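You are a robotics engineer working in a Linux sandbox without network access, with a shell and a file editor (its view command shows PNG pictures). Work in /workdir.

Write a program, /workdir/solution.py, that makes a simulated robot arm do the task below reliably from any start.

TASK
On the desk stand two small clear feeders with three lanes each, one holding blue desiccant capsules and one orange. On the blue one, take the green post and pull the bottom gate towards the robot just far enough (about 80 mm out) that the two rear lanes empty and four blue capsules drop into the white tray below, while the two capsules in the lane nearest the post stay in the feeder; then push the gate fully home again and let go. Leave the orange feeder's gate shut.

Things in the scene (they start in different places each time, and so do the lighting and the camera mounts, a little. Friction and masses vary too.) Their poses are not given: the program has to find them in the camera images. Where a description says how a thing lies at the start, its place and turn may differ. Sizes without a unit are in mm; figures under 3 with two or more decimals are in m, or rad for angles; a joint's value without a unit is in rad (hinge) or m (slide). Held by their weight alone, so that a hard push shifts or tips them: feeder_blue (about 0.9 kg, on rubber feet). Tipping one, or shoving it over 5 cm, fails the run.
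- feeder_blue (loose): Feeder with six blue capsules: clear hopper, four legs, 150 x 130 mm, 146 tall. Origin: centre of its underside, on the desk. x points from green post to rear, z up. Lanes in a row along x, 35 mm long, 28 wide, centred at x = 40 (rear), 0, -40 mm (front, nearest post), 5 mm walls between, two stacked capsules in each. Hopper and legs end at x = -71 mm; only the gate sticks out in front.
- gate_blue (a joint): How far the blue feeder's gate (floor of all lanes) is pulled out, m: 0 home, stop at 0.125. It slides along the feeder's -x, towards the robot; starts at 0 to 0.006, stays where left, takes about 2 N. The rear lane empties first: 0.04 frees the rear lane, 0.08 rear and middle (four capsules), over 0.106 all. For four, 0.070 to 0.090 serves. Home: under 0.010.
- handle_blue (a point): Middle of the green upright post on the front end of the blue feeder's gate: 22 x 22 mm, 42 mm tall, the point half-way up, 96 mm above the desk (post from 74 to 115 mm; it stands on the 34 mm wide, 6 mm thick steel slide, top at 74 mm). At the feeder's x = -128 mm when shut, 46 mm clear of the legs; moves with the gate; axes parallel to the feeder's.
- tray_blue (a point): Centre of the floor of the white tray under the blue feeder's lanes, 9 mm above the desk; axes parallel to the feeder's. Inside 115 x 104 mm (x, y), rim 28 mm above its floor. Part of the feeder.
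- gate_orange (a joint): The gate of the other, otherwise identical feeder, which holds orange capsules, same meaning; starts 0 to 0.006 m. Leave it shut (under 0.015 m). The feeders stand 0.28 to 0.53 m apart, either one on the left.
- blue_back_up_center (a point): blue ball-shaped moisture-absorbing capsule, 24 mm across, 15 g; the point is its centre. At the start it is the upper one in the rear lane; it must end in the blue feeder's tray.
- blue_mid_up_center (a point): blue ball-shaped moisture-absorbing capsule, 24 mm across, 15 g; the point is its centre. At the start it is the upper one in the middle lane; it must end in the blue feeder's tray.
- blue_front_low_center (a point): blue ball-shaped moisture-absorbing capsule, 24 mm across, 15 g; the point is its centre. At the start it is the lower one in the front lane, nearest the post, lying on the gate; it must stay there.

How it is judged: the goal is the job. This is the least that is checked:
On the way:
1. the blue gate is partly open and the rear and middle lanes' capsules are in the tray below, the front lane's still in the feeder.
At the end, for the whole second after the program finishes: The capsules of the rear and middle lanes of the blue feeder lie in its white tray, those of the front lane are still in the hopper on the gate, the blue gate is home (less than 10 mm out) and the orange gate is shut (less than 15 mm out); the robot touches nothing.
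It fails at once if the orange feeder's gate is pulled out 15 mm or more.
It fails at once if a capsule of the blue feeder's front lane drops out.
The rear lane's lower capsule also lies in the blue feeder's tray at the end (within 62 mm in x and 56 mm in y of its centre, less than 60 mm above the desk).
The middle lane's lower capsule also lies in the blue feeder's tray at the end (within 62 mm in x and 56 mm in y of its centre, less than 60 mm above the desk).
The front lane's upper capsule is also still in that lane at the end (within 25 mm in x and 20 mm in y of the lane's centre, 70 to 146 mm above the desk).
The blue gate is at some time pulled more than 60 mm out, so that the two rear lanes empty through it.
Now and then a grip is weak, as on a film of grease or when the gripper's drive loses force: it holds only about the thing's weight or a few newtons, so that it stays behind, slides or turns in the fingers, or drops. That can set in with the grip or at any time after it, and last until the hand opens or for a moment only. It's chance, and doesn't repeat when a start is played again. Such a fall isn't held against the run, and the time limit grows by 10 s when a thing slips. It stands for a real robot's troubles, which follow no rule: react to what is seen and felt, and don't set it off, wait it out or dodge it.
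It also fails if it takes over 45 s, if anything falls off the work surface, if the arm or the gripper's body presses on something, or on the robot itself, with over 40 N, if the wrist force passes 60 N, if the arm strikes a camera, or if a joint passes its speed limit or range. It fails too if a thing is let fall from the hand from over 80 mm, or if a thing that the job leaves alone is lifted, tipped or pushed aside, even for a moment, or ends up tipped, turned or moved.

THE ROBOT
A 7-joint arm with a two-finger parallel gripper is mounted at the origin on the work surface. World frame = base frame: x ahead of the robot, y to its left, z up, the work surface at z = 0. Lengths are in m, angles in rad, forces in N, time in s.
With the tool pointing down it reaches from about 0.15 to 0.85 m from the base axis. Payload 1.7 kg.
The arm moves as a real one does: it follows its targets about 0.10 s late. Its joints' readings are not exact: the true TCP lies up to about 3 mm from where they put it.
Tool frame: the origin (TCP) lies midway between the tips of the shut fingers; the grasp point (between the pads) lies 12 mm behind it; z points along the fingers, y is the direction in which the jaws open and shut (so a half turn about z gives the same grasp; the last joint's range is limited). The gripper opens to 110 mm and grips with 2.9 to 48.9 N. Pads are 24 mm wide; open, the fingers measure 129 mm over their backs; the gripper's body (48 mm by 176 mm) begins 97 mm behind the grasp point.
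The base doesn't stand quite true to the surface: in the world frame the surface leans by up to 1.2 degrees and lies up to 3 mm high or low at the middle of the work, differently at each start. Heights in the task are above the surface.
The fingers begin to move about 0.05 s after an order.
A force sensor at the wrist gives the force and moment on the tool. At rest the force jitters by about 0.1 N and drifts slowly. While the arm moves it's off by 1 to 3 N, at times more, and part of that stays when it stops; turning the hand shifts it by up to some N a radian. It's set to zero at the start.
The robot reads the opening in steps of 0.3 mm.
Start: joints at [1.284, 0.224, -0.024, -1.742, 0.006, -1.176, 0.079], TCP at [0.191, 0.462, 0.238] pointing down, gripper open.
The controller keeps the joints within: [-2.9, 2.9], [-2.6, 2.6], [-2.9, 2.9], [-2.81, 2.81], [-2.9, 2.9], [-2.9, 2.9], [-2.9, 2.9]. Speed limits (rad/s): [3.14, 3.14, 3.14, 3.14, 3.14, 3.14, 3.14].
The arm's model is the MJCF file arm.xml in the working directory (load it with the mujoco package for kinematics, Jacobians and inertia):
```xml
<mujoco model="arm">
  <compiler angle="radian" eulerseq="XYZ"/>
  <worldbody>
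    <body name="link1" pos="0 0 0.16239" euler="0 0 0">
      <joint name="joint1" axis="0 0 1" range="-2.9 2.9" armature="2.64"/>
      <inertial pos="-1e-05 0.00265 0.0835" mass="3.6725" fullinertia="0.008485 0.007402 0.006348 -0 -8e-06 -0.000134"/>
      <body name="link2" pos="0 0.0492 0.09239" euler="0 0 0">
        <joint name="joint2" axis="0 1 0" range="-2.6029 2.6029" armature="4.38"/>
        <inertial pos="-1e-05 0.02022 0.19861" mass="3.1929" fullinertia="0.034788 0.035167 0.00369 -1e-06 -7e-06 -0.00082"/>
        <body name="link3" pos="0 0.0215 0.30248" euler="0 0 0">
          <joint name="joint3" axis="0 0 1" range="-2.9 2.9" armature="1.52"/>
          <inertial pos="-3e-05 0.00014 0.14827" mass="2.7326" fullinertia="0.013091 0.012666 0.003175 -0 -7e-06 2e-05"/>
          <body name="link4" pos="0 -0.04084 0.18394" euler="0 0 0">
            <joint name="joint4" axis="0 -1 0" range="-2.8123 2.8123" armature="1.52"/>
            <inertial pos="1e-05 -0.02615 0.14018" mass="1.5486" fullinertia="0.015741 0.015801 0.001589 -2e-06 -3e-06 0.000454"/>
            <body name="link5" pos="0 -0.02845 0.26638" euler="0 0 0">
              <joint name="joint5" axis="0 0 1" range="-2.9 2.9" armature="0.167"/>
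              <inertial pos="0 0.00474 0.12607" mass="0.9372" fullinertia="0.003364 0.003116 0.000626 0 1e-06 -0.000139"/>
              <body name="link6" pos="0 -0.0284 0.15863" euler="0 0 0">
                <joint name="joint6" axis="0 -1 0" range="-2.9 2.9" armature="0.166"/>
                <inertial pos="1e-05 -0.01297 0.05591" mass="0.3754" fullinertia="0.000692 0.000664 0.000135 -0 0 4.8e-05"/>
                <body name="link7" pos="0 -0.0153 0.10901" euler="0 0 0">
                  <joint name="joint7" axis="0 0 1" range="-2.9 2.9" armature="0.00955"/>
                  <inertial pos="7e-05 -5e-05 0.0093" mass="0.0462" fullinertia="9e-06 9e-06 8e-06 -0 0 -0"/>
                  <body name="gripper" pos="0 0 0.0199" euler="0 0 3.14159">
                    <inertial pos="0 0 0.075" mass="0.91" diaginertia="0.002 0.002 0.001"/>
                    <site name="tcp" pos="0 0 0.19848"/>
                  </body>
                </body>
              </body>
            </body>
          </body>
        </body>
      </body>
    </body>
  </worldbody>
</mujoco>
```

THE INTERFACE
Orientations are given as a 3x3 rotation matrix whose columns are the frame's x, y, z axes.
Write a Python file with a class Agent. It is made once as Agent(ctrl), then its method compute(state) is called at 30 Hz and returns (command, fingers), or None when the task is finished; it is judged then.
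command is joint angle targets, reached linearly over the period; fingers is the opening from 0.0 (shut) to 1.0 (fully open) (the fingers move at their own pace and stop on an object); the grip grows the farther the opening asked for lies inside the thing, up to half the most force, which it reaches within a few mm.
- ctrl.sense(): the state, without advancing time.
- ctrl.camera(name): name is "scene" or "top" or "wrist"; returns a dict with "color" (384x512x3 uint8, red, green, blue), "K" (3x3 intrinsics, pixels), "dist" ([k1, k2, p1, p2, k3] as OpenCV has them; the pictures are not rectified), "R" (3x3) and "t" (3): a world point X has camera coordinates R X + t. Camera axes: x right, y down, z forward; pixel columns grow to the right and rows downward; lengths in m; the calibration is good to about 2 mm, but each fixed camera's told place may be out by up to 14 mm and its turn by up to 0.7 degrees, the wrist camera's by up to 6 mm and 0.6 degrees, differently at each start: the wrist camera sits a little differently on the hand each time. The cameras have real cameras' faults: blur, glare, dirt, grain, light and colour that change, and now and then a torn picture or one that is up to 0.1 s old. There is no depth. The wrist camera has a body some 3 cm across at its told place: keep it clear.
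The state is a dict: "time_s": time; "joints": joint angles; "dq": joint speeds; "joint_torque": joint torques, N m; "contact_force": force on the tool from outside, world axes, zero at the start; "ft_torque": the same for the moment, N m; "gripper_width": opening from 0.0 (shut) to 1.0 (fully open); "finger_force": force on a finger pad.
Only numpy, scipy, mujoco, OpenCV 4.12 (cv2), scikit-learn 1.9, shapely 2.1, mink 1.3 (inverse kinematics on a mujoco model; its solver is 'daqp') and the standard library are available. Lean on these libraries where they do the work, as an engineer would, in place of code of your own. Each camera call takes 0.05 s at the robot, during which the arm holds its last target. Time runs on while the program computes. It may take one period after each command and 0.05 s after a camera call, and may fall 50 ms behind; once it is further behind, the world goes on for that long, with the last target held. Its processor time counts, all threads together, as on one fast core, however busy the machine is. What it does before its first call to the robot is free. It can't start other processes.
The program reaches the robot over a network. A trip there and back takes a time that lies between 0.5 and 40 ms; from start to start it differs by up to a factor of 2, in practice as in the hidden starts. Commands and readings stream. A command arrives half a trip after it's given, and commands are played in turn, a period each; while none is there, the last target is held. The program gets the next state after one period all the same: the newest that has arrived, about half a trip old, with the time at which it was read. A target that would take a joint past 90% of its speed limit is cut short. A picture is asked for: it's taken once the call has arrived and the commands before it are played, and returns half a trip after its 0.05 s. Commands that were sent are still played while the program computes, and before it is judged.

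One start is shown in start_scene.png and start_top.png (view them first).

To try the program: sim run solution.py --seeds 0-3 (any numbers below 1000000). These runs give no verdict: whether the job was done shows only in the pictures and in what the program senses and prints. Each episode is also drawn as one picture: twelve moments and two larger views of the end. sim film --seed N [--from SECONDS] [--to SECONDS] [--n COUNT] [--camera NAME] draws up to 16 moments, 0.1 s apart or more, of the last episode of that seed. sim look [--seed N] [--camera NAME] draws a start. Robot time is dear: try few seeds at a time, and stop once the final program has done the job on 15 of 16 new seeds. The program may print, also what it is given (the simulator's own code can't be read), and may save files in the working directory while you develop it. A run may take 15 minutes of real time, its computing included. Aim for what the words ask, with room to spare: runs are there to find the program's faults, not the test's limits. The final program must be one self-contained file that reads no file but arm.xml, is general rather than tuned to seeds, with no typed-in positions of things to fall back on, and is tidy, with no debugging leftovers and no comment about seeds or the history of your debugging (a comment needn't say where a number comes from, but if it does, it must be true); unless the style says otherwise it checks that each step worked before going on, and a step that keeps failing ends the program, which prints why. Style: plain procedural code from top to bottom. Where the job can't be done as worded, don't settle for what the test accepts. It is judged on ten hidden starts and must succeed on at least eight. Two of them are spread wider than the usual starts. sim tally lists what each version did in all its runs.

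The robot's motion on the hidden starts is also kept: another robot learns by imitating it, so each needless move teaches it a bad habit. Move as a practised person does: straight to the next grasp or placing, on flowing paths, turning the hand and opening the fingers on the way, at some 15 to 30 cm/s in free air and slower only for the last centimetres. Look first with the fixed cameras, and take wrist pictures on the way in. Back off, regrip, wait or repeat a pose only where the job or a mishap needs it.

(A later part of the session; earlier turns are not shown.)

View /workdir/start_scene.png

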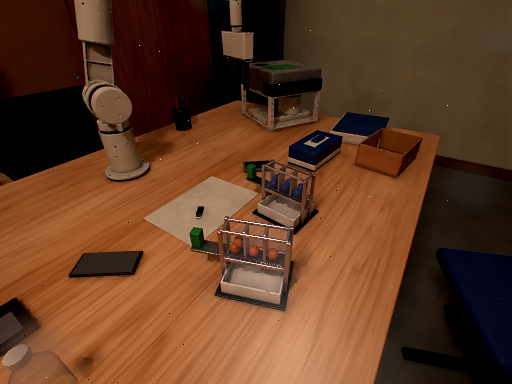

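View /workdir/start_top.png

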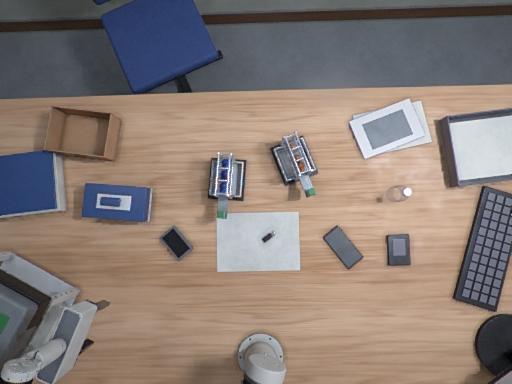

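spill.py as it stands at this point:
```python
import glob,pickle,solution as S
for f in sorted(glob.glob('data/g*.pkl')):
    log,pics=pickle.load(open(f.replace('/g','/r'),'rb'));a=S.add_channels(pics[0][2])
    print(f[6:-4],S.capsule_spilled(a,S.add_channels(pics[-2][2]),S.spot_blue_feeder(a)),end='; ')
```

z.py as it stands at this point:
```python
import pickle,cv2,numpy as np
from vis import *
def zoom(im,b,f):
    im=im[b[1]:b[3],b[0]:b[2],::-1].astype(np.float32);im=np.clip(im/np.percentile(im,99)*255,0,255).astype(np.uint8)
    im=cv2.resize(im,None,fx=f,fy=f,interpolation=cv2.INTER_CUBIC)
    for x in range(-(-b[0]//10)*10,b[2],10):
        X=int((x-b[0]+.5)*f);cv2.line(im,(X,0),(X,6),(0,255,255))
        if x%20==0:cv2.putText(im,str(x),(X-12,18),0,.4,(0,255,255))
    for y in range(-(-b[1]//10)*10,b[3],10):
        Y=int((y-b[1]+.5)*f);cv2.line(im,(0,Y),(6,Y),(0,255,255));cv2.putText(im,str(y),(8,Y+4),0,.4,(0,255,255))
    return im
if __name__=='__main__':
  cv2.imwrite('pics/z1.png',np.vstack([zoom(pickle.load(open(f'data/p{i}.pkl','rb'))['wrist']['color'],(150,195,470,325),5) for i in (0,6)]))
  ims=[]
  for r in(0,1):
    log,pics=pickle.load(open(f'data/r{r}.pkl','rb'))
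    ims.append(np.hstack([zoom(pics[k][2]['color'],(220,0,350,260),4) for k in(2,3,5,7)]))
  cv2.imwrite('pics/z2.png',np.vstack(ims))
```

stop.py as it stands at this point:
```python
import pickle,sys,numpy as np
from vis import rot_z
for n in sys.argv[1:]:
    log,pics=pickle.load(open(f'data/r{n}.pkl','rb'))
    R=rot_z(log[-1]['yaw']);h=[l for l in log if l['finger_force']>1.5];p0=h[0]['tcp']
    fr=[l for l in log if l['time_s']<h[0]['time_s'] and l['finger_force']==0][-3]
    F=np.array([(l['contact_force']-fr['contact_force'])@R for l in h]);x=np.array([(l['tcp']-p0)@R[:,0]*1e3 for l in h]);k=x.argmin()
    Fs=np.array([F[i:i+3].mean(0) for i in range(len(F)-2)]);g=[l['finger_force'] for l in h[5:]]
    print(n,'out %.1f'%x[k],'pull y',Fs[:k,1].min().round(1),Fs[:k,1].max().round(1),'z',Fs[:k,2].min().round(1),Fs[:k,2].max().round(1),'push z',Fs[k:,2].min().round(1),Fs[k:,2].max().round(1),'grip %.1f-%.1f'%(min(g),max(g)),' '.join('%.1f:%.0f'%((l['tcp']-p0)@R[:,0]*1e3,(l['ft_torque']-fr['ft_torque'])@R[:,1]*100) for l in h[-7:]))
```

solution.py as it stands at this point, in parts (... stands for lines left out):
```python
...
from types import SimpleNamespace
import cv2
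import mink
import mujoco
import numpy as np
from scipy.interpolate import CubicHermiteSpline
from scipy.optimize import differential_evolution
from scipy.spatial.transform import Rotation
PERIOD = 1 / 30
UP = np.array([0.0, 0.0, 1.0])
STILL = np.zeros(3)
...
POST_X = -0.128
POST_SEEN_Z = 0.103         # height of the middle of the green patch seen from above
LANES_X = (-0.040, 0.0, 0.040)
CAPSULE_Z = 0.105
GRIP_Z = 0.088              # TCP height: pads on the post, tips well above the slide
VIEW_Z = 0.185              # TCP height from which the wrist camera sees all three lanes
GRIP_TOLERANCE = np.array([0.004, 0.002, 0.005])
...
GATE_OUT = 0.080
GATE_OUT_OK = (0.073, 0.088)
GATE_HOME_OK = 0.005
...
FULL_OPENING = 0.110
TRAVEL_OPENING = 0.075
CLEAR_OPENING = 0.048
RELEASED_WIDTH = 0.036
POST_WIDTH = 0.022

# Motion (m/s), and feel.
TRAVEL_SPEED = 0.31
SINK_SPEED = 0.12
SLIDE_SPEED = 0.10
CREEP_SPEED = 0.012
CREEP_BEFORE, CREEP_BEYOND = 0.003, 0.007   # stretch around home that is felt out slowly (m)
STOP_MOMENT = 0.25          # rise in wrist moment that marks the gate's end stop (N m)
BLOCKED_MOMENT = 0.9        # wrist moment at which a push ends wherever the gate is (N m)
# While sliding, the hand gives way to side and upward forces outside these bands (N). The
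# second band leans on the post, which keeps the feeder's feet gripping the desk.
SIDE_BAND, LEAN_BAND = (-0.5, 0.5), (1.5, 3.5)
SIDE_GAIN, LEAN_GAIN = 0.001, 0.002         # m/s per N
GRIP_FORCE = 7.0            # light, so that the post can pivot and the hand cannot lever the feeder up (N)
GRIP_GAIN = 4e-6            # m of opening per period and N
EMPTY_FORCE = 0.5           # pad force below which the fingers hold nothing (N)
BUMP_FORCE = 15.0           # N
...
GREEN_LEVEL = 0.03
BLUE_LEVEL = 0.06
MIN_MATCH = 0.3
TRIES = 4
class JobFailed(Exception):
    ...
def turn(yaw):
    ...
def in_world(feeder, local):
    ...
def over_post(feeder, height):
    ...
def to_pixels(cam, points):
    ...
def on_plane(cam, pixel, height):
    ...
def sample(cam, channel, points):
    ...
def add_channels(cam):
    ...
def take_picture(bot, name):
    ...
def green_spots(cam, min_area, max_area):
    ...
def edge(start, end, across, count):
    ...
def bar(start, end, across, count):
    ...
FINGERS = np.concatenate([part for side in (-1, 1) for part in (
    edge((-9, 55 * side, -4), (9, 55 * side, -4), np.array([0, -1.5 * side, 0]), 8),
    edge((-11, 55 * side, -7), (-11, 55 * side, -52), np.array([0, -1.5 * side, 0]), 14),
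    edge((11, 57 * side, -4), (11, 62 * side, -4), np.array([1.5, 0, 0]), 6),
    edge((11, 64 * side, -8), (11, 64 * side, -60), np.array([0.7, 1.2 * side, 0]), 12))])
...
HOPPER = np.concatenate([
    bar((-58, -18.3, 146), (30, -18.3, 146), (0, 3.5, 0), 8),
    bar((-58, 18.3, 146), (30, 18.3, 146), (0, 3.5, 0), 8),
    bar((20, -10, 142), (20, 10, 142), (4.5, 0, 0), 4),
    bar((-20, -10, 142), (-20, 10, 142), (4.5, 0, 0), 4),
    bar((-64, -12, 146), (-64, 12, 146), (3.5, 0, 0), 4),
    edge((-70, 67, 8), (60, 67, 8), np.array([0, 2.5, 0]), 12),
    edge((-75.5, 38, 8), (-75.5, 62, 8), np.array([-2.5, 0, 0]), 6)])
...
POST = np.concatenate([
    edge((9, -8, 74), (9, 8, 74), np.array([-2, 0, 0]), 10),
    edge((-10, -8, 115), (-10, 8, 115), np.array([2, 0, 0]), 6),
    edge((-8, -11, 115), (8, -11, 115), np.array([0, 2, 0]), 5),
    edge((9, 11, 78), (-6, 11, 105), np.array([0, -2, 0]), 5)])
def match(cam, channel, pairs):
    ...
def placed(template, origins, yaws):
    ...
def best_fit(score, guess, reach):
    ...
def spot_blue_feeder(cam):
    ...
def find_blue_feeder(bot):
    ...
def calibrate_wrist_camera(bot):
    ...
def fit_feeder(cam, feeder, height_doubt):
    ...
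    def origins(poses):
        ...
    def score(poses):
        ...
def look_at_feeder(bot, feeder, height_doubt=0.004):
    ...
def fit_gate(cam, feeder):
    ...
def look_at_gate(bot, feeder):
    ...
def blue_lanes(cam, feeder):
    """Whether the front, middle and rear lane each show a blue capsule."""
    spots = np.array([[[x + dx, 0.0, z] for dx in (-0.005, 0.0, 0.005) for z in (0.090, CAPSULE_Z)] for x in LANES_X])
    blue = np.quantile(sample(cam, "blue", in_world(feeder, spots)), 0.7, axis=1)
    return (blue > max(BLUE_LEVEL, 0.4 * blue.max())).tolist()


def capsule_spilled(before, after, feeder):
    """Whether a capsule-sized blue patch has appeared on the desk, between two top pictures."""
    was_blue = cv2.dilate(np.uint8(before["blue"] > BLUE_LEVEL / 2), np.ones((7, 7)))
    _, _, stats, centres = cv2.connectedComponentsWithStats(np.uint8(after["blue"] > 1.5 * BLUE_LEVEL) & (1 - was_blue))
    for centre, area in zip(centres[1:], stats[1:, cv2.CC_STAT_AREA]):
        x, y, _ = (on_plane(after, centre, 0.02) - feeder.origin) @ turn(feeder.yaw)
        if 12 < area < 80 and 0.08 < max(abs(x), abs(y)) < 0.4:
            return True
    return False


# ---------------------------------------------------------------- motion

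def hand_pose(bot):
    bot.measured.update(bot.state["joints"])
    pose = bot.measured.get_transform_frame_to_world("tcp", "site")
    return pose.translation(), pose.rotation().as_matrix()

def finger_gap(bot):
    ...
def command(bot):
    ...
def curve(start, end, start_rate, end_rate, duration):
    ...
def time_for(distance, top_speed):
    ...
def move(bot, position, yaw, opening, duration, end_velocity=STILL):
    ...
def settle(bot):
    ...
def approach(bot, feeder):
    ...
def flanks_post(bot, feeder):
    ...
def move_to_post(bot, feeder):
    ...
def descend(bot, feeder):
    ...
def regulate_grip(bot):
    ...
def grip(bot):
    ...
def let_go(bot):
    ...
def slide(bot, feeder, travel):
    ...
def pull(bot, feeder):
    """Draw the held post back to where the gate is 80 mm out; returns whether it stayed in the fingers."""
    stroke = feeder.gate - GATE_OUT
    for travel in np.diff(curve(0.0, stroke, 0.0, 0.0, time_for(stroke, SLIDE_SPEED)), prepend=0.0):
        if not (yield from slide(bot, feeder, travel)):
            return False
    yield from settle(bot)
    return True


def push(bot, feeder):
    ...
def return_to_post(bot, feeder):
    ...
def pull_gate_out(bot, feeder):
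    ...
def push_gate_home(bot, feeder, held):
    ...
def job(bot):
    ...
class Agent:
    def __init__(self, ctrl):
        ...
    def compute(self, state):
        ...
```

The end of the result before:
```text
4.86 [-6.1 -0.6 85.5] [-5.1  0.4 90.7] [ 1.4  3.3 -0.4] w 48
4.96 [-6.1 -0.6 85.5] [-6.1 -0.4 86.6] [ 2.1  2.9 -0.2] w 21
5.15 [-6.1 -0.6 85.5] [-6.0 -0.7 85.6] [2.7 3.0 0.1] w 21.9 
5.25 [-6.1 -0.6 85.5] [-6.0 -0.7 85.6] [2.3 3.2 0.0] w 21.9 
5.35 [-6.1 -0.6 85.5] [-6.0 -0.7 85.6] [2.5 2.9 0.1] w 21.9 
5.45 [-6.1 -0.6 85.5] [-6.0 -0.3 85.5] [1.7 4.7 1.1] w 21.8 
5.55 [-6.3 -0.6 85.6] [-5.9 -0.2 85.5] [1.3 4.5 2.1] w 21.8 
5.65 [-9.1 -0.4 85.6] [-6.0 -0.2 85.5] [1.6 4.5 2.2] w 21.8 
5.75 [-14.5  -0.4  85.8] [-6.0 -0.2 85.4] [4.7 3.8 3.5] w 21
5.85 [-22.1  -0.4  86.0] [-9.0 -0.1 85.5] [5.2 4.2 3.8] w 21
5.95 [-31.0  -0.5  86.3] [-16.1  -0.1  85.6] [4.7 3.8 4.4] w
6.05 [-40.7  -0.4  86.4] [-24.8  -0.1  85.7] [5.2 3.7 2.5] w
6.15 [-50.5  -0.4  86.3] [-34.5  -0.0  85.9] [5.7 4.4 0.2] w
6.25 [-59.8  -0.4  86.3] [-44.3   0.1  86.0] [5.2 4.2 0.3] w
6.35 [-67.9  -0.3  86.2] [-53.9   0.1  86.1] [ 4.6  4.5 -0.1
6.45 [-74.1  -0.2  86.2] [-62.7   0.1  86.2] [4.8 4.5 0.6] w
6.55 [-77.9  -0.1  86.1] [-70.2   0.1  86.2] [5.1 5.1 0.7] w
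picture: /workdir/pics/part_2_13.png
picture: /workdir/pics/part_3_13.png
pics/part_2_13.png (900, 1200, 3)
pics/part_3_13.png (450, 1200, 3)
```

```bash
cd /workdir; for t in $(seq 6.04 0.03 6.52); do sim film --seed 13 --from $t --to $t --n 1 --camera scene; done | grep -oP '/workdir\S+' > fl.txt; python3 -c "
import cv2,numpy as np
F=open('fl.txt').read().split();print(len(F))
cv2.imwrite('pics/z1.png',cv2.imread(F[0]))
ims=[cv2.resize(cv2.imread(f)[250:410,190:370],None,fx=2.5,fy=2.5,interpolation=cv2.INTER_CUBIC) for f in F[:16]]
ims=[(np.clip(i/200.,0,1)*255).astype(np.uint8) for i in ims]
cv2.imwrite('pics/z2.png',np.vstack([np.hstack(ims[i:i+4]) for i in range(0,16,4)]))"
```

View /workdir/pics/z2.png

```text
17
```

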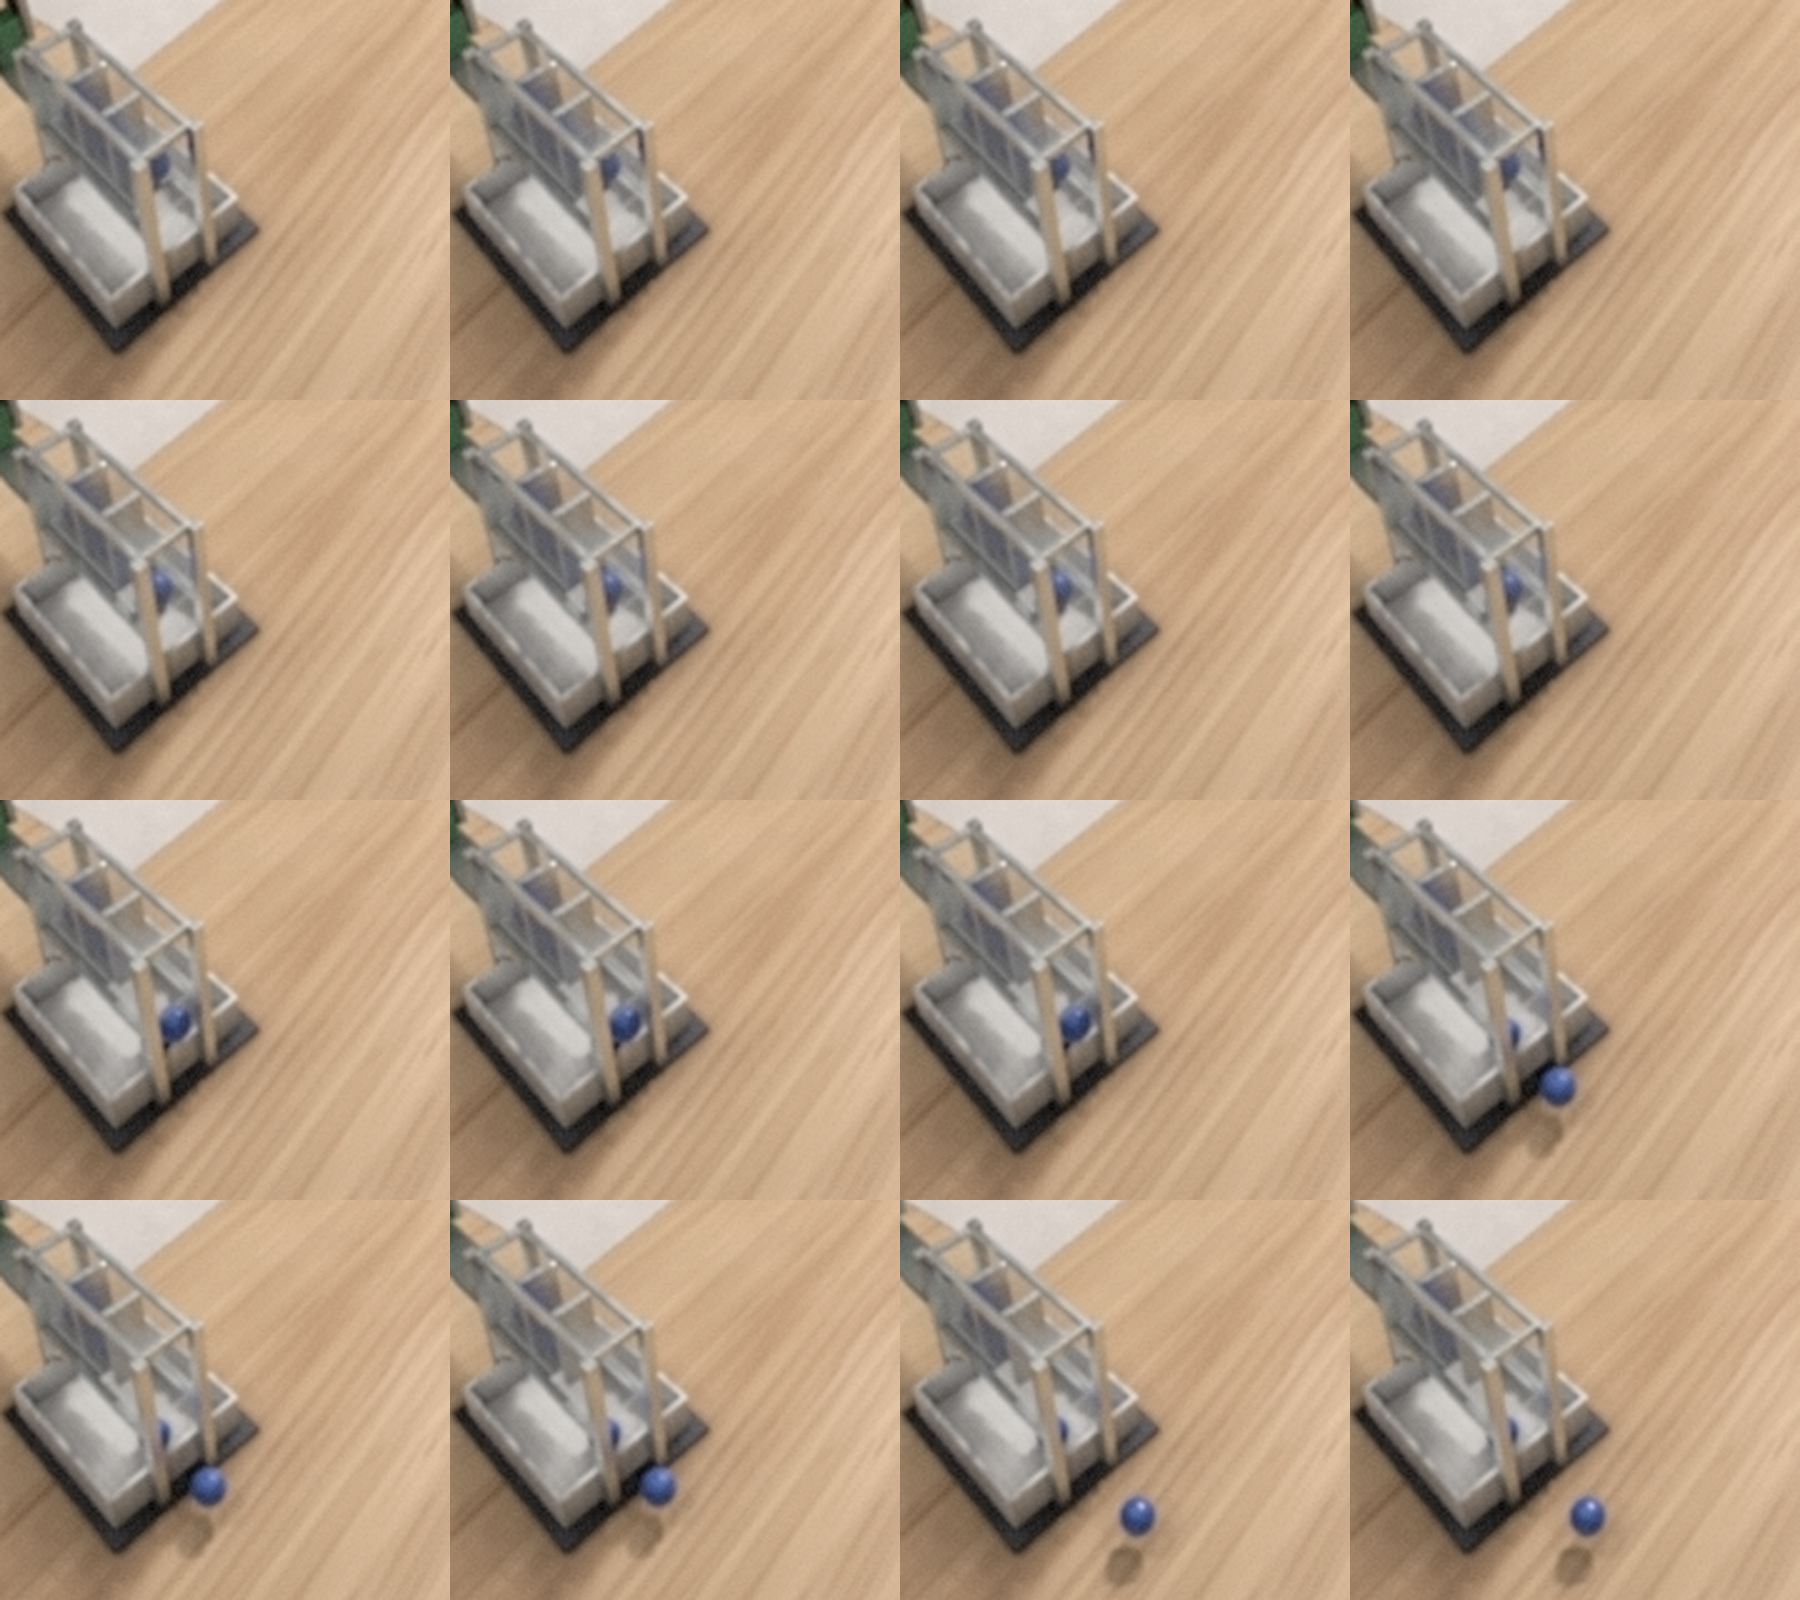

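```bash
cd /workdir; cat > bs3.py <<'E'
import mujoco,numpy as np,pickle,sys
from multiprocessing import Pool
def box(p,s,e=''):return '<geom type="box" pos="%g %g %g" size="%g %g %g" %s/>'%(*np.array(p)/1e3,*np.array(s)/1e3,e)
def params(k):
    r=np.random.default_rng(k)
    return dict(mu=r.uniform(.15,1),dr=r.choice([1,r.uniform(.15,.9),r.uniform(.15,.9)]),tc=r.choice([.004,.006,.01,.02]),roll=10**r.uniform(-4.5,-3.2),dt=r.choice([.001,.002]),cone=r.choice(['elliptic','pyramidal']),wall=r.uniform(1.5,2.5),hb=r.uniform(74.3,76),imp=r.choice([1,10]))
def run(a,trace=False):
    k,prof,seed=a;P=params(k);r=np.random.default_rng(seed);mu=P['mu']*r.uniform(.75,1.25);w=P['wall'];hb=P['hb'];hz=((146+hb)/2,(146-hb)/2)
    g=box((0,0,4.5),(75,65,4.5))+''.join(box((s*(57.5+w),0,23),(w,56,14))+box((0,s*54,23),(61,2,14))+box((0,s*16.5,hz[0]),(62,2.5,hz[1])) for s in(-1,1))+''.join(box((x,0,hz[0]),(2.5,14,hz[1])) for x in(-60,-20,20,60))
    b=''.join('<body pos="%g %g %g"><freejoint/><geom size=".012" mass=".015" condim="6"/></body>'%(x+dx,r.normal()*1e-4,z) for x in(0,.04) for dx,z in((-.005,.0862),(.005,.1085)))
    tl=r.uniform(-.017,.017,2)*9.81
    m=mujoco.MjModel.from_xml_string(f'<mujoco><option gravity="{tl[0]} {tl[1]*.3} -9.81" timestep="{P["dt"]}" cone="{P["cone"]}" impratio="{P["imp"]}" integrator="implicitfast"/><default><geom friction="{mu} .002 {P["roll"]}" solref="{P["tc"]} {P["dr"]}"/></default><worldbody><geom type="plane" size="1 1 1" pos="0 0 -.001"/>{g}<body><joint type="slide" axis="-1 0 0" armature="100"/>{box((-40,0,71),(100,17,2.9))}</body>{b}</worldbody></mujoco>')
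    d=mujoco.MjData(m);d.qpos[0]=r.uniform(0,.006);mujoco.mj_step(m,d,int(.3/P['dt']));e=r.uniform(-.002,.002);n=int(round(.004/P['dt']));v=0;t=0;ph=r.uniform(0,6)
    while d.qpos[0]<.08:
        t+=.004;x=(d.qpos[0]+e)*1e3
        v=np.interp(x,*prof)*1e-3*(1+.1*np.sin(25*t+ph))
        d.qvel[0]=v;mujoco.mj_step(m,d,n)
    d.qvel[0]=0;d.qfrc_applied[0]=0;mujoco.mj_step(m,d,int(.7/P['dt']))
    p=d.qpos[1:].reshape(4,7);return ((np.abs(p[:,0])>.06)|(np.abs(p[:,1])>.055)).astype(int)
CUR=([0,10,25,40,60,75,82],[30,65,92,100,88,45,15])
if __name__=='__main__':
  with Pool(4) as Po:
    R=np.array(Po.map(run,[(k,CUR,s) for k in range(300) for s in range(16)],chunksize=16)).reshape(300,16,4)
  f=R.max(2).mean(1);keep=[k for k in range(300) if .1<f[k]<.6 and R[k,:,1].sum()==0]
  print(len(keep),(f==0).sum());pickle.dump(keep,open('keep.pkl','wb'))
  for k in keep[:60]:print(k,f[k],R[k].sum(0),{a:(round(float(b),4) if a!='cone' else str(b)) for a,b in params(k).items()})
E
time OMP_NUM_THREADS=1 python3 bs3.py
cat > bs4.py <<'E'
from bs3 import *
keep=pickle.load(open('keep.pkl','rb'))
with Pool(4) as Po:
  for v in(3,6,10,15,20,30,45,65,100,150,220,320):
    prof=([0,10,15,33,42,82],[40,60,v,v,80,60]) if v<100 else ([0,15,45,82],[50,v,v,50])
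    R=np.array(Po.map(run,[(k,prof,100+s) for k in keep for s in range(12)],chunksize=6)).reshape(len(keep),12,4)
    f=R.max(2).mean(1);print(v,f.mean().round(3),R.mean((0,1)).round(2),'clean',(f==0).mean().round(2),''.join(str(min(9,int(x*12))) for x in f),flush=True)
E
time OMP_NUM_THREADS=1 python3 bs4.py
```

```text
32 187
7 0.125 [0 0 0 2] {'mu': 0.6813, 'dr': 0.7318, 'tc': 0.004, 'roll': 0.0001, 'dt': 0.001, 'cone': 'pyramidal', 'wall': 1.5053, 'hb': 75.6961, 'imp': 1.0}
16 0.1875 [0 0 0 3] {'mu': 0.6319, 'dr': 0.4731, 'tc': 0.006, 'roll': 0.0002, 'dt': 0.001, 'cone': 'elliptic', 'wall': 2.3746, 'hb': 75.7519, 'imp': 10.0}
18 0.1875 [0 0 0 3] {'mu': 0.4894, 'dr': 0.6881, 'tc': 0.004, 'roll': 0.0006, 'dt': 0.002, 'cone': 'pyramidal', 'wall': 2.1443, 'hb': 75.2807, 'imp': 10.0}
28 0.3125 [0 0 0 5] {'mu': 0.8741, 'dr': 0.7243, 'tc': 0.004, 'roll': 0.0, 'dt': 0.002, 'cone': 'elliptic', 'wall': 2.376, 'hb': 75.9165, 'imp': 1.0}
30 0.3125 [0 0 0 5] {'mu': 0.3504, 'dr': 0.4718, 'tc': 0.01, 'roll': 0.0003, 'dt': 0.001, 'cone': 'pyramidal', 'wall': 1.8265, 'hb': 74.4863, 'imp': 1.0}
52 0.375 [0 0 0 6] {'mu': 0.6734, 'dr': 0.5397, 'tc': 0.004, 'roll': 0.0002, 'dt': 0.001, 'cone': 'pyramidal', 'wall': 1.8981, 'hb': 74.3269, 'imp': 1.0}
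69 0.1875 [0 0 0 3] {'mu': 0.6433, 'dr': 0.5451, 'tc': 0.01, 'roll': 0.0001, 'dt': 0.002, 'cone': 'pyramidal', 'wall': 2.0446, 'hb': 75.0436, 'imp': 10.0}
94 0.1875 [0 0 0 3] {'mu': 0.3537, 'dr': 0.7415, 'tc': 0.004, 'roll': 0.0001, 'dt': 0.002, 'cone': 'elliptic', 'wall': 2.0643, 'hb': 75.8076, 'imp': 1.0}
100 0.5625 [0 0 0 9] {'mu': 0.8597, 'dr': 0.5974, 'tc': 0.004, 'roll': 0.0006, 'dt': 0.002, 'cone': 'pyramidal', 'wall': 2.2903, 'hb': 75.8476, 'imp': 1.0}
112 0.375 [0 0 0 6] {'mu': 0.249, 'dr': 0.749, 'tc': 0.004, 'roll': 0.0, 'dt': 0.001, 'cone': 'elliptic', 'wall': 2.3271, 'hb': 74.7452, 'imp': 10.0}
126 0.5 [0 0 0 8] {'mu': 0.1552, 'dr': 0.1996, 'tc': 0.02, 'roll': 0.0, 'dt': 0.001, 'cone': 'elliptic', 'wall': 2.3171, 'hb': 75.8986, 'imp': 10.0}
139 0.5 [0 0 0 8] {'mu': 0.5042, 'dr': 0.5836, 'tc': 0.004, 'roll': 0.0005, 'dt': 0.002, 'cone': 'elliptic', 'wall': 2.2703, 'hb': 74.6911, 'imp': 1.0}
145 0.3125 [0 0 0 5] {'mu': 0.6605, 'dr': 0.8028, 'tc': 0.004, 'roll': 0.0004, 'dt': 0.002, 'cone': 'pyramidal', 'wall': 1.7715, 'hb': 75.61, 'imp': 10.0}
146 0.25 [0 0 0 4] {'mu': 0.8304, 'dr': 0.4343, 'tc': 0.006, 'roll': 0.0005, 'dt': 0.001, 'cone': 'elliptic', 'wall': 1.6123, 'hb': 75.5303, 'imp': 10.0}
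159 0.4375 [0 0 0 7] {'mu': 0.8384, 'dr': 0.4207, 'tc': 0.006, 'roll': 0.0006, 'dt': 0.001, 'cone': 'elliptic', 'wall': 2.4998, 'hb': 75.8458, 'imp': 10.0}
163 0.5 [0 0 0 8] {'mu': 0.8356, 'dr': 0.1705, 'tc': 0.02, 'roll': 0.0001, 'dt': 0.001, 'cone': 'pyramidal', 'wall': 1.8688, 'hb': 74.4412, 'imp': 1.0}
166 0.5625 [0 0 0 9] {'mu': 0.7588, 'dr': 0.277, 'tc': 0.004, 'roll': 0.0005, 'dt': 0.001, 'cone': 'pyramidal', 'wall': 1.935, 'hb': 74.5534, 'imp': 10.0}
167 0.4375 [0 0 0 7] {'mu': 0.2483, 'dr': 0.5806, 'tc': 0.004, 'roll': 0.0003, 'dt': 0.002, 'cone': 'elliptic', 'wall': 1.8721, 'hb': 75.6703, 'imp': 10.0}
184 0.25 [0 0 0 4] {'mu': 0.1651, 'dr': 0.5877, 'tc': 0.01, 'roll': 0.0003, 'dt': 0.002, 'cone': 'elliptic', 'wall': 1.8915, 'hb': 74.9666, 'imp': 1.0}
192 0.5625 [0 0 0 9] {'mu': 0.7102, 'dr': 0.6043, 'tc': 0.004, 'roll': 0.0006, 'dt': 0.002, 'cone': 'pyramidal', 'wall': 1.7672, 'hb': 75.384, 'imp': 1.0}
195 0.5 [0 0 0 8] {'mu': 0.1792, 'dr': 0.2132, 'tc': 0.006, 'roll': 0.0002, 'dt': 0.001, 'cone': 'elliptic', 'wall': 1.6661, 'hb': 75.403, 'imp': 1.0}
199 0.375 [0 0 0 6] {'mu': 0.7228, 'dr': 0.6052, 'tc': 0.004, 'roll': 0.0002, 'dt': 0.002, 'cone': 'pyramidal', 'wall': 1.7568, 'hb': 74.4186, 'imp': 10.0}
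200 0.125 [0 0 0 2] {'mu': 0.6998, 'dr': 0.6479, 'tc': 0.004, 'roll': 0.0002, 'dt': 0.001, 'cone': 'pyramidal', 'wall': 2.0269, 'hb': 74.9362, 'imp': 10.0}
201 0.125 [0 0 0 2] {'mu': 0.9921, 'dr': 0.5163, 'tc': 0.01, 'roll': 0.0002, 'dt': 0.002, 'cone': 'pyramidal', 'wall': 1.6514, 'hb': 75.2228, 'imp': 10.0}
204 0.125 [0 0 0 2] {'mu': 0.606, 'dr': 0.759, 'tc': 0.004, 'roll': 0.0, 'dt': 0.002, 'cone': 'elliptic', 'wall': 1.5588, 'hb': 74.7626, 'imp': 10.0}
209 0.3125 [0 0 0 5] {'mu': 0.3923, 'dr': 0.6649, 'tc': 0.004, 'roll': 0.0, 'dt': 0.002, 'cone': 'pyramidal', 'wall': 2.2588, 'hb': 75.5069, 'imp': 10.0}
223 0.4375 [0 0 0 7] {'mu': 0.9037, 'dr': 0.4574, 'tc': 0.006, 'roll': 0.0003, 'dt': 0.002, 'cone': 'elliptic', 'wall': 1.8968, 'hb': 75.4019, 'imp': 1.0}
227 0.375 [0 0 0 6] {'mu': 0.5723, 'dr': 0.5176, 'tc': 0.006, 'roll': 0.0004, 'dt': 0.001, 'cone': 'elliptic', 'wall': 1.5554, 'hb': 75.9501, 'imp': 10.0}
239 0.25 [0 0 0 4] {'mu': 0.1629, 'dr': 0.3323, 'tc': 0.006, 'roll': 0.0005, 'dt': 0.001, 'cone': 'elliptic', 'wall': 1.85, 'hb': 74.409, 'imp': 10.0}
244 0.5625 [0 0 0 9] {'mu': 0.2283, 'dr': 0.4847, 'tc': 0.01, 'roll': 0.0001, 'dt': 0.001, 'cone': 'elliptic', 'wall': 1.9292, 'hb': 74.549, 'imp': 1.0}
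246 0.4375 [0 0 0 7] {'mu': 0.3645, 'dr': 0.3889, 'tc': 0.01, 'roll': 0.0003, 'dt': 0.001, 'cone': 'elliptic', 'wall': 2.3409, 'hb': 75.9471, 'imp': 1.0}
250 0.4375 [0 0 0 7] {'mu': 0.3234, 'dr': 0.6415, 'tc': 0.004, 'roll': 0.0, 'dt': 0.001, 'cone': 'pyramidal', 'wall': 1.6548, 'hb': 75.208, 'imp': 1.0}
3 0.164 [0.   0.01 0.   0.16] clean 0.31 01030320201245700104084121631110
6 0.195 [0.   0.01 0.   0.19] clean 0.34 10210913602363701001070120761040
10 0.271 [0.   0.01 0.   0.27] clean 0.19 13321920804337930205273210537061
15 0.31 [0.   0.02 0.   0.3 ] clean 0.19 03120922508526934108393013458091
20 0.302 [0.   0.01 0.   0.3 ] clean 0.25 02243920607774922009350024457091
30 0.297 [0.   0.01 0.   0.29] clean 0.25 01135613901249867009091034170093
45 0.333 [0.   0.02 0.   0.33] clean 0.25 13209803910547993104092004570497
65 0.37 [0.   0.   0.   0.37] clean 0.16 11459603861343887408180033460897
100 0.362 [0.   0.01 0.   0.36] clean 0.06 11443605925416758359670322865542
150 0.346 [0.   0.01 0.   0.35] clean 0.16 06211833805646835807921016859011
220 0.341 [0.   0.01 0.   0.34] clean 0.16 07121653910606844907915311679041
320 0.38 [0.   0.02 0.   0.36] clean 0.19 07334871900607883408928223597025

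real	0m44.678s
user	2m55.918s
sys	0m0.332s

real	1m14.413s
user	4m42.550s
sys	0m0.408s
```

```bash
cd /workdir; python3 - <<'E'
s=open('solution.py').read()
def rep(a,b):
    global s
    assert a in s,a
    s=s.replace(a,b)
a=s.index("def capsule_spilled(");b=s.index("# ---------------------------------------------------------------- motion")
s=s[:a]+'''def capsule_spilled(before, after, feeder):
    """Whether a blue spot has appeared on the desk behind or beside the feeder, between two top pictures."""
    was_blue = cv2.dilate(np.uint8(before["blue"] > BLUE_LEVEL / 2), np.ones((7, 7)))
    _, _, stats, centres = cv2.connectedComponentsWithStats(np.uint8(after["blue"] > BLUE_LEVEL) & (1 - was_blue))
    for centre, area in zip(centres[1:], stats[1:, cv2.CC_STAT_AREA]):
        x, y, _ = (on_plane(after, centre, 0.02) - feeder.origin) @ turn(feeder.yaw)
        if 6 < area < 80 and x > 0 and 0.08 < max(x, abs(y)) < 0.45:
            return True
    return False


'''+s[b:]
a=s.index("    stroke = feeder.gate - GATE_OUT\n");b=s.index("def push(")
s=s[:a]+'''    gate, speed = feeder.gate, 0.0
    while gate < GATE_OUT:
        speed = min(np.interp(gate, PULL_GATES, PULL_SPEEDS), speed + PULL_ACCELERATION * PERIOD)
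        gate += speed * PERIOD
        if not (yield from slide(bot, feeder, -speed * PERIOD)):
            return False
    yield from settle(bot)
    return True


'''+s[b:]
rep("CREEP_SPEED = 0.012\n","""PULL_GATES = (0.008, 0.018, 0.032, 0.045, 0.065, 0.080)
PULL_SPEEDS = (0.06, 0.012, 0.012, 0.08, 0.08, 0.015)
PULL_ACCELERATION = 0.3
CREEP_SPEED = 0.012
""")
open('solution.py','w').write(s)
E
python3 spill.py; echo; sed -i 's/n=int(time.time()\*1e3)%10\*\*7/n=int(time.time()*1e6)%10**10/' wrap.txt
cat > exp.sh <<'E'
(cat solution.py wrap.txt; echo "$1") > dev.py; shift
for s in "$@"; do echo $s; done | xargs -P 1 -I{} sim run dev.py --seeds {} > out.txt; grep -E '^seed.*: |Done|Stopp|slip|stayed|left|not home' out.txt | tr '\n' ' ' | sed 's/seed/\nseed/g'; echo
E
bash exp.sh "" 1-1 7-7 13-13 23-23 26-26 29-29
```

```text
2 False; 3 False; 4 True; 4284659 False; 4284696 False; 4285354 False; 4289458 True; 4293627 False; 4293867 False; 4294372 False; 4297133 False; 4377811 False; 4595152 True; 4605314 False; 4605372 True; 4605821 False; 4647711 False; 4658156 False; 4669289 False; 4679807 True; 4731719 False; 4741052 False; 4751064 True; 4751355 True; 4751850 False; 5 False; 6 False; 7 False; 8 True; 9 False; 

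seed 1: ran (12.29 s)     Done: rear lanes empty, front lane full, gate reads -0.1 mm. 
seed 1 drawn, picture: /workdir/pics/film_46_1.png 
seed 7: ran (11.88 s)     Done: rear lanes empty, front lane full, gate reads -1.1 mm. 
seed 7 drawn, picture: /workdir/pics/film_47_7.png 
seed 13: ran (12.42 s)     Done: rear lanes empty, front lane full, gate reads 0.7 mm. 
seed 13 drawn, picture: /workdir/pics/film_48_13.png 
seed 23: ran (10.63 s)     Done: rear lanes empty, front lane full, gate reads 0.4 mm. 
seed 23 drawn, picture: /workdir/pics/film_49_23.png 
seed 26: ran (10.58 s)     Done: rear lanes empty, front lane full, gate reads -0.2 mm. 
seed 26 drawn, picture: /workdir/pics/film_50_26.png 
seed 29: ran (10.77 s)     Done: rear lanes empty, front lane full, gate reads 1.4 mm. 
seed 29 drawn, picture: /workdir/pics/film_51_29.png
```

```bash
cd /workdir; cat > tops.py <<'E'
import pickle,sys,cv2,numpy as np
ims=[]
for n in sys.argv[1:]:
    log,pics=pickle.load(open(f'data/r{n}.pkl','rb'));ims.append(cv2.resize(pics[-2][2]['color'][70:230,110:400,::-1],None,fx=2,fy=2,interpolation=cv2.INTER_CUBIC))
while len(ims)%3:ims.append(ims[0]*0)
cv2.imwrite('pics/tops.png',np.vstack([np.hstack(ims[i:i+3]) for i in range(0,len(ims),3)]))
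E
python3 tops.py $(grep -oP 'log \K\d+' out.txt); python3 stop.py $(grep -oP 'log \K\d+' out.txt)
cat > marg.py <<'E'
import glob,pickle,cv2,numpy as np,solution as S
from types import SimpleNamespace as N
np.set_printoptions(precision=2,suppress=True)
for f in sorted(glob.glob('data/g???????*.pkl')):
    log,pics=pickle.load(open(f.replace('/g','/r'),'rb'));G=pickle.load(open(f,'rb'))
    if not G: continue
    F=N(**G[0][1]);a=S.add_channels(pics[0][2]);T=S.spot_blue_feeder(a)
    tg=S.sample(a,'green',S.over_post(T,.103)[None,None]).item()
    tb=S.sample(a,'blue',S.in_world(T,np.array([[[x,0,.103] for x in S.LANES_X]])))[0]
    W=[p for p in pics if p[1]=='wrist'];w=S.add_channels(W[1][2]);e=S.add_channels(W[-1][2])
    F1=S.fit_feeder(w,T,.014);F.gate=0;F2=S.fit_feeder(e,F,.004)
    sp=np.array([[[x+dx,0,z] for dx in(-.005,0,.005) for z in(.09,.105)] for x in S.LANES_X])
    L=lambda c,F:np.quantile(S.sample(c,'blue',S.in_world(F,sp)),.7,axis=1)
    print(f[6:-4].ljust(11),'top g %.2f'%tg,tb,'wrist g %.2f'%S.sample(w,'green',S.over_post(F1,.112)[None,None]).item(),L(w,F1),L(e,F2),'toperr',(S.over_post(T,0)-S.over_post(F1,0))[:2]*1e3,'%.1f'%np.degrees(T.yaw-F1.yaw))
E
python3 marg.py
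```

View /workdir/pics/tops.png

```text
4968386818 out -78.0 pull y -1.2 1.6 z -0.3 4.8 push z -0.2 3.3 grip 6.6-9.0 -0.7:33 -0.4:34 -0.0:34 0.4:34 0.4:68 0.4:86 0.4:108
4978567308 out -79.7 pull y -1.0 2.4 z -0.8 3.6 push z 1.0 4.5 grip 6.3-10.1 -0.3:32 0.1:31 0.6:32 1.0:31 1.1:65 1.0:95 1.1:117
4987898550 out -72.7 pull y 0.3 2.1 z 0.7 4.4 push z -0.2 4.3 grip 6.5-7.5 4.7:33 5.0:34 5.4:34 5.7:34 5.8:68 5.8:88 5.8:110
4996227113 out -76.9 pull y -0.3 2.5 z 0.3 4.1 push z 0.7 5.1 grip 6.7-8.7 1.2:27 1.7:28 2.1:29 2.5:29 2.7:78 2.7:89 2.7:111
5005549656 out -72.4 pull y -0.2 1.5 z 0.8 4.1 push z 1.6 4.6 grip 6.1-8.4 -2.1:31 -0.4:30 1.1:30 2.3:28 3.0:82 3.1:87 3.2:98
5015130459 out -73.9 pull y -1.6 1.8 z -0.1 3.9 push z 0.0 4.5 grip 6.2-13.5 3.4:36 3.8:35 4.3:37 4.7:37 4.9:83 4.9:98 4.9:119
4284659     top g 0.14 [0.22 0.21 0.23] wrist g 0.12 [0.16 0.15 0.15] [ 0.18  0.01 -0.  ] toperr [ 0.42 -2.46] 0.6
4284696     top g 0.15 [0.19 0.19 0.18] wrist g 0.15 [0.17 0.18 0.17] [ 0.19 -0.   -0.01] toperr [-2.84  3.15] -1.3
4285354     top g 0.11 [0.23 0.23 0.22] wrist g 0.16 [0.2  0.23 0.2 ] [ 0.2  -0.01 -0.02] toperr [0.89 2.28] -0.7
4289458     top g 0.15 [0.2  0.22 0.19] wrist g 0.12 [0.2  0.21 0.23] [0.2  0.02 0.02] toperr [ 2.36 -2.58] -0.6
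4293627     top g 0.16 [0.21 0.19 0.2 ] wrist g 0.13 [0.17 0.17 0.18] [0.17 0.01 0.  ] toperr [ 7.02 -4.04] 1.0
4293867     top g 0.12 [0.22 0.22 0.19] wrist g 0.14 [0.17 0.18 0.18] [0.18 0.01 0.  ] toperr [3.74 2.88] -0.3
4294372     top g 0.11 [0.16 0.17 0.16] wrist g 0.14 [0.16 0.16 0.16] [ 0.16 -0.   -0.01] toperr [16.64  7.37] -1.7
4297133     top g 0.11 [0.14 0.13 0.13] wrist g 0.13 [0.2  0.21 0.19] [ 0.19 -0.01 -0.01] toperr [-8.08  0.15] 0.6
4595152     top g 0.15 [0.2  0.22 0.19] wrist g 0.12 [0.2  0.21 0.23] [0.19 0.02 0.02] toperr [ 2.36 -2.58] -0.6
4605314     top g 0.14 [0.21 0.22 0.2 ] wrist g 0.17 [0.2  0.21 0.22] [ 0.2  -0.01 -0.01] toperr [ 2.51 10.04] 0.2
4605372     top g 0.12 [0.19 0.16 0.14] wrist g 0.15 [0.19 0.22 0.21] [ 0.19 -0.01 -0.01] toperr [16.58  9.84] -1.9
4605821     top g 0.14 [0.19 0.19 0.18] wrist g 0.16 [0.18 0.17 0.13] [ 0.2  -0.01 -0.  ] toperr [ 2.5  11.21] -0.4
4647711     top g 0.12 [0.2  0.21 0.19] wrist g 0.14 [0.18 0.23 0.21] [0.19 0.01 0.01] toperr [  1.33 -19.4 ] 0.1
4658156     top g 0.12 [0.17 0.18 0.18] wrist g 0.15 [0.18 0.19 0.18] [ 0.18 -0.04 -0.03] toperr [16.87 16.35] 0.2
4669289     top g 0.16 [0.21 0.25 0.2 ] wrist g 0.15 [0.21 0.22 0.22] [0.2  0.02 0.01] toperr [-0.66 -3.19] -1.4
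4679807     top g 0.14 [0.17 0.17 0.15] wrist g 0.16 [0.2  0.2  0.19] [ 0.2  -0.01 -0.  ] toperr [ 6.92 -5.56] 1.0
4731719     top g 0.18 [0.17 0.18 0.18] wrist g 0.14 [0.19 0.21 0.19] [ 0.18 -0.01 -0.01] toperr [-5.9  17.12] -0.4
4741052     top g 0.11 [0.18 0.15 0.14] wrist g 0.16 [0.15 0.15 0.15] [ 0.15 -0.05 -0.05] toperr [-6.68 -5.49] 1.1
4751064     top g 0.15 [0.18 0.16 0.18] wrist g 0.19 [0.19 0.19 0.21] [ 0.19  0.   -0.01] toperr [ 2.72 -2.03] -0.4
4751355     top g 0.10 [0.21 0.25 0.26] wrist g 0.05 [0.09 0.07 0.07] [ 0.1  -0.01 -0.01] toperr [-9.68  6.77] -0.2
4751850     top g 0.14 [0.18 0.15 0.11] wrist g 0.11 [0.17 0.18 0.19] [0.14 0.01 0.  ] toperr [14.42 -3.49] -1.1
4968386818  top g 0.11 [0.2  0.2  0.21] wrist g 0.14 [0.19 0.21 0.19] [0.2  0.01 0.  ] toperr [-4.49 19.86] -1.1
4978567308  top g 0.15 [0.2  0.22 0.19] wrist g 0.12 [0.2  0.21 0.23] [0.2  0.02 0.02] toperr [ 2.36 -2.58] -0.6
4987898550  top g 0.12 [0.19 0.16 0.14] wrist g 0.15 [0.19 0.22 0.21] [ 0.2  -0.01 -0.01] toperr [16.58  9.84] -1.9
4996227113  top g 0.14 [0.17 0.17 0.15] wrist g 0.16 [0.2  0.2  0.19] [ 0.2  -0.01 -0.  ] toperr [ 6.92 -5.56] 1.0
5005549656  top g 0.10 [0.21 0.25 0.26] wrist g 0.05 [0.09 0.07 0.07] [ 0.1  -0.01 -0.01] toperr [-9.68  6.77] -0.2
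5015130459  top g 0.15 [0.18 0.16 0.18] wrist g 0.19 [0.19 0.19 0.21] [ 0.2  0.  -0. ] toperr [ 2.72 -2.03] -0.4
```

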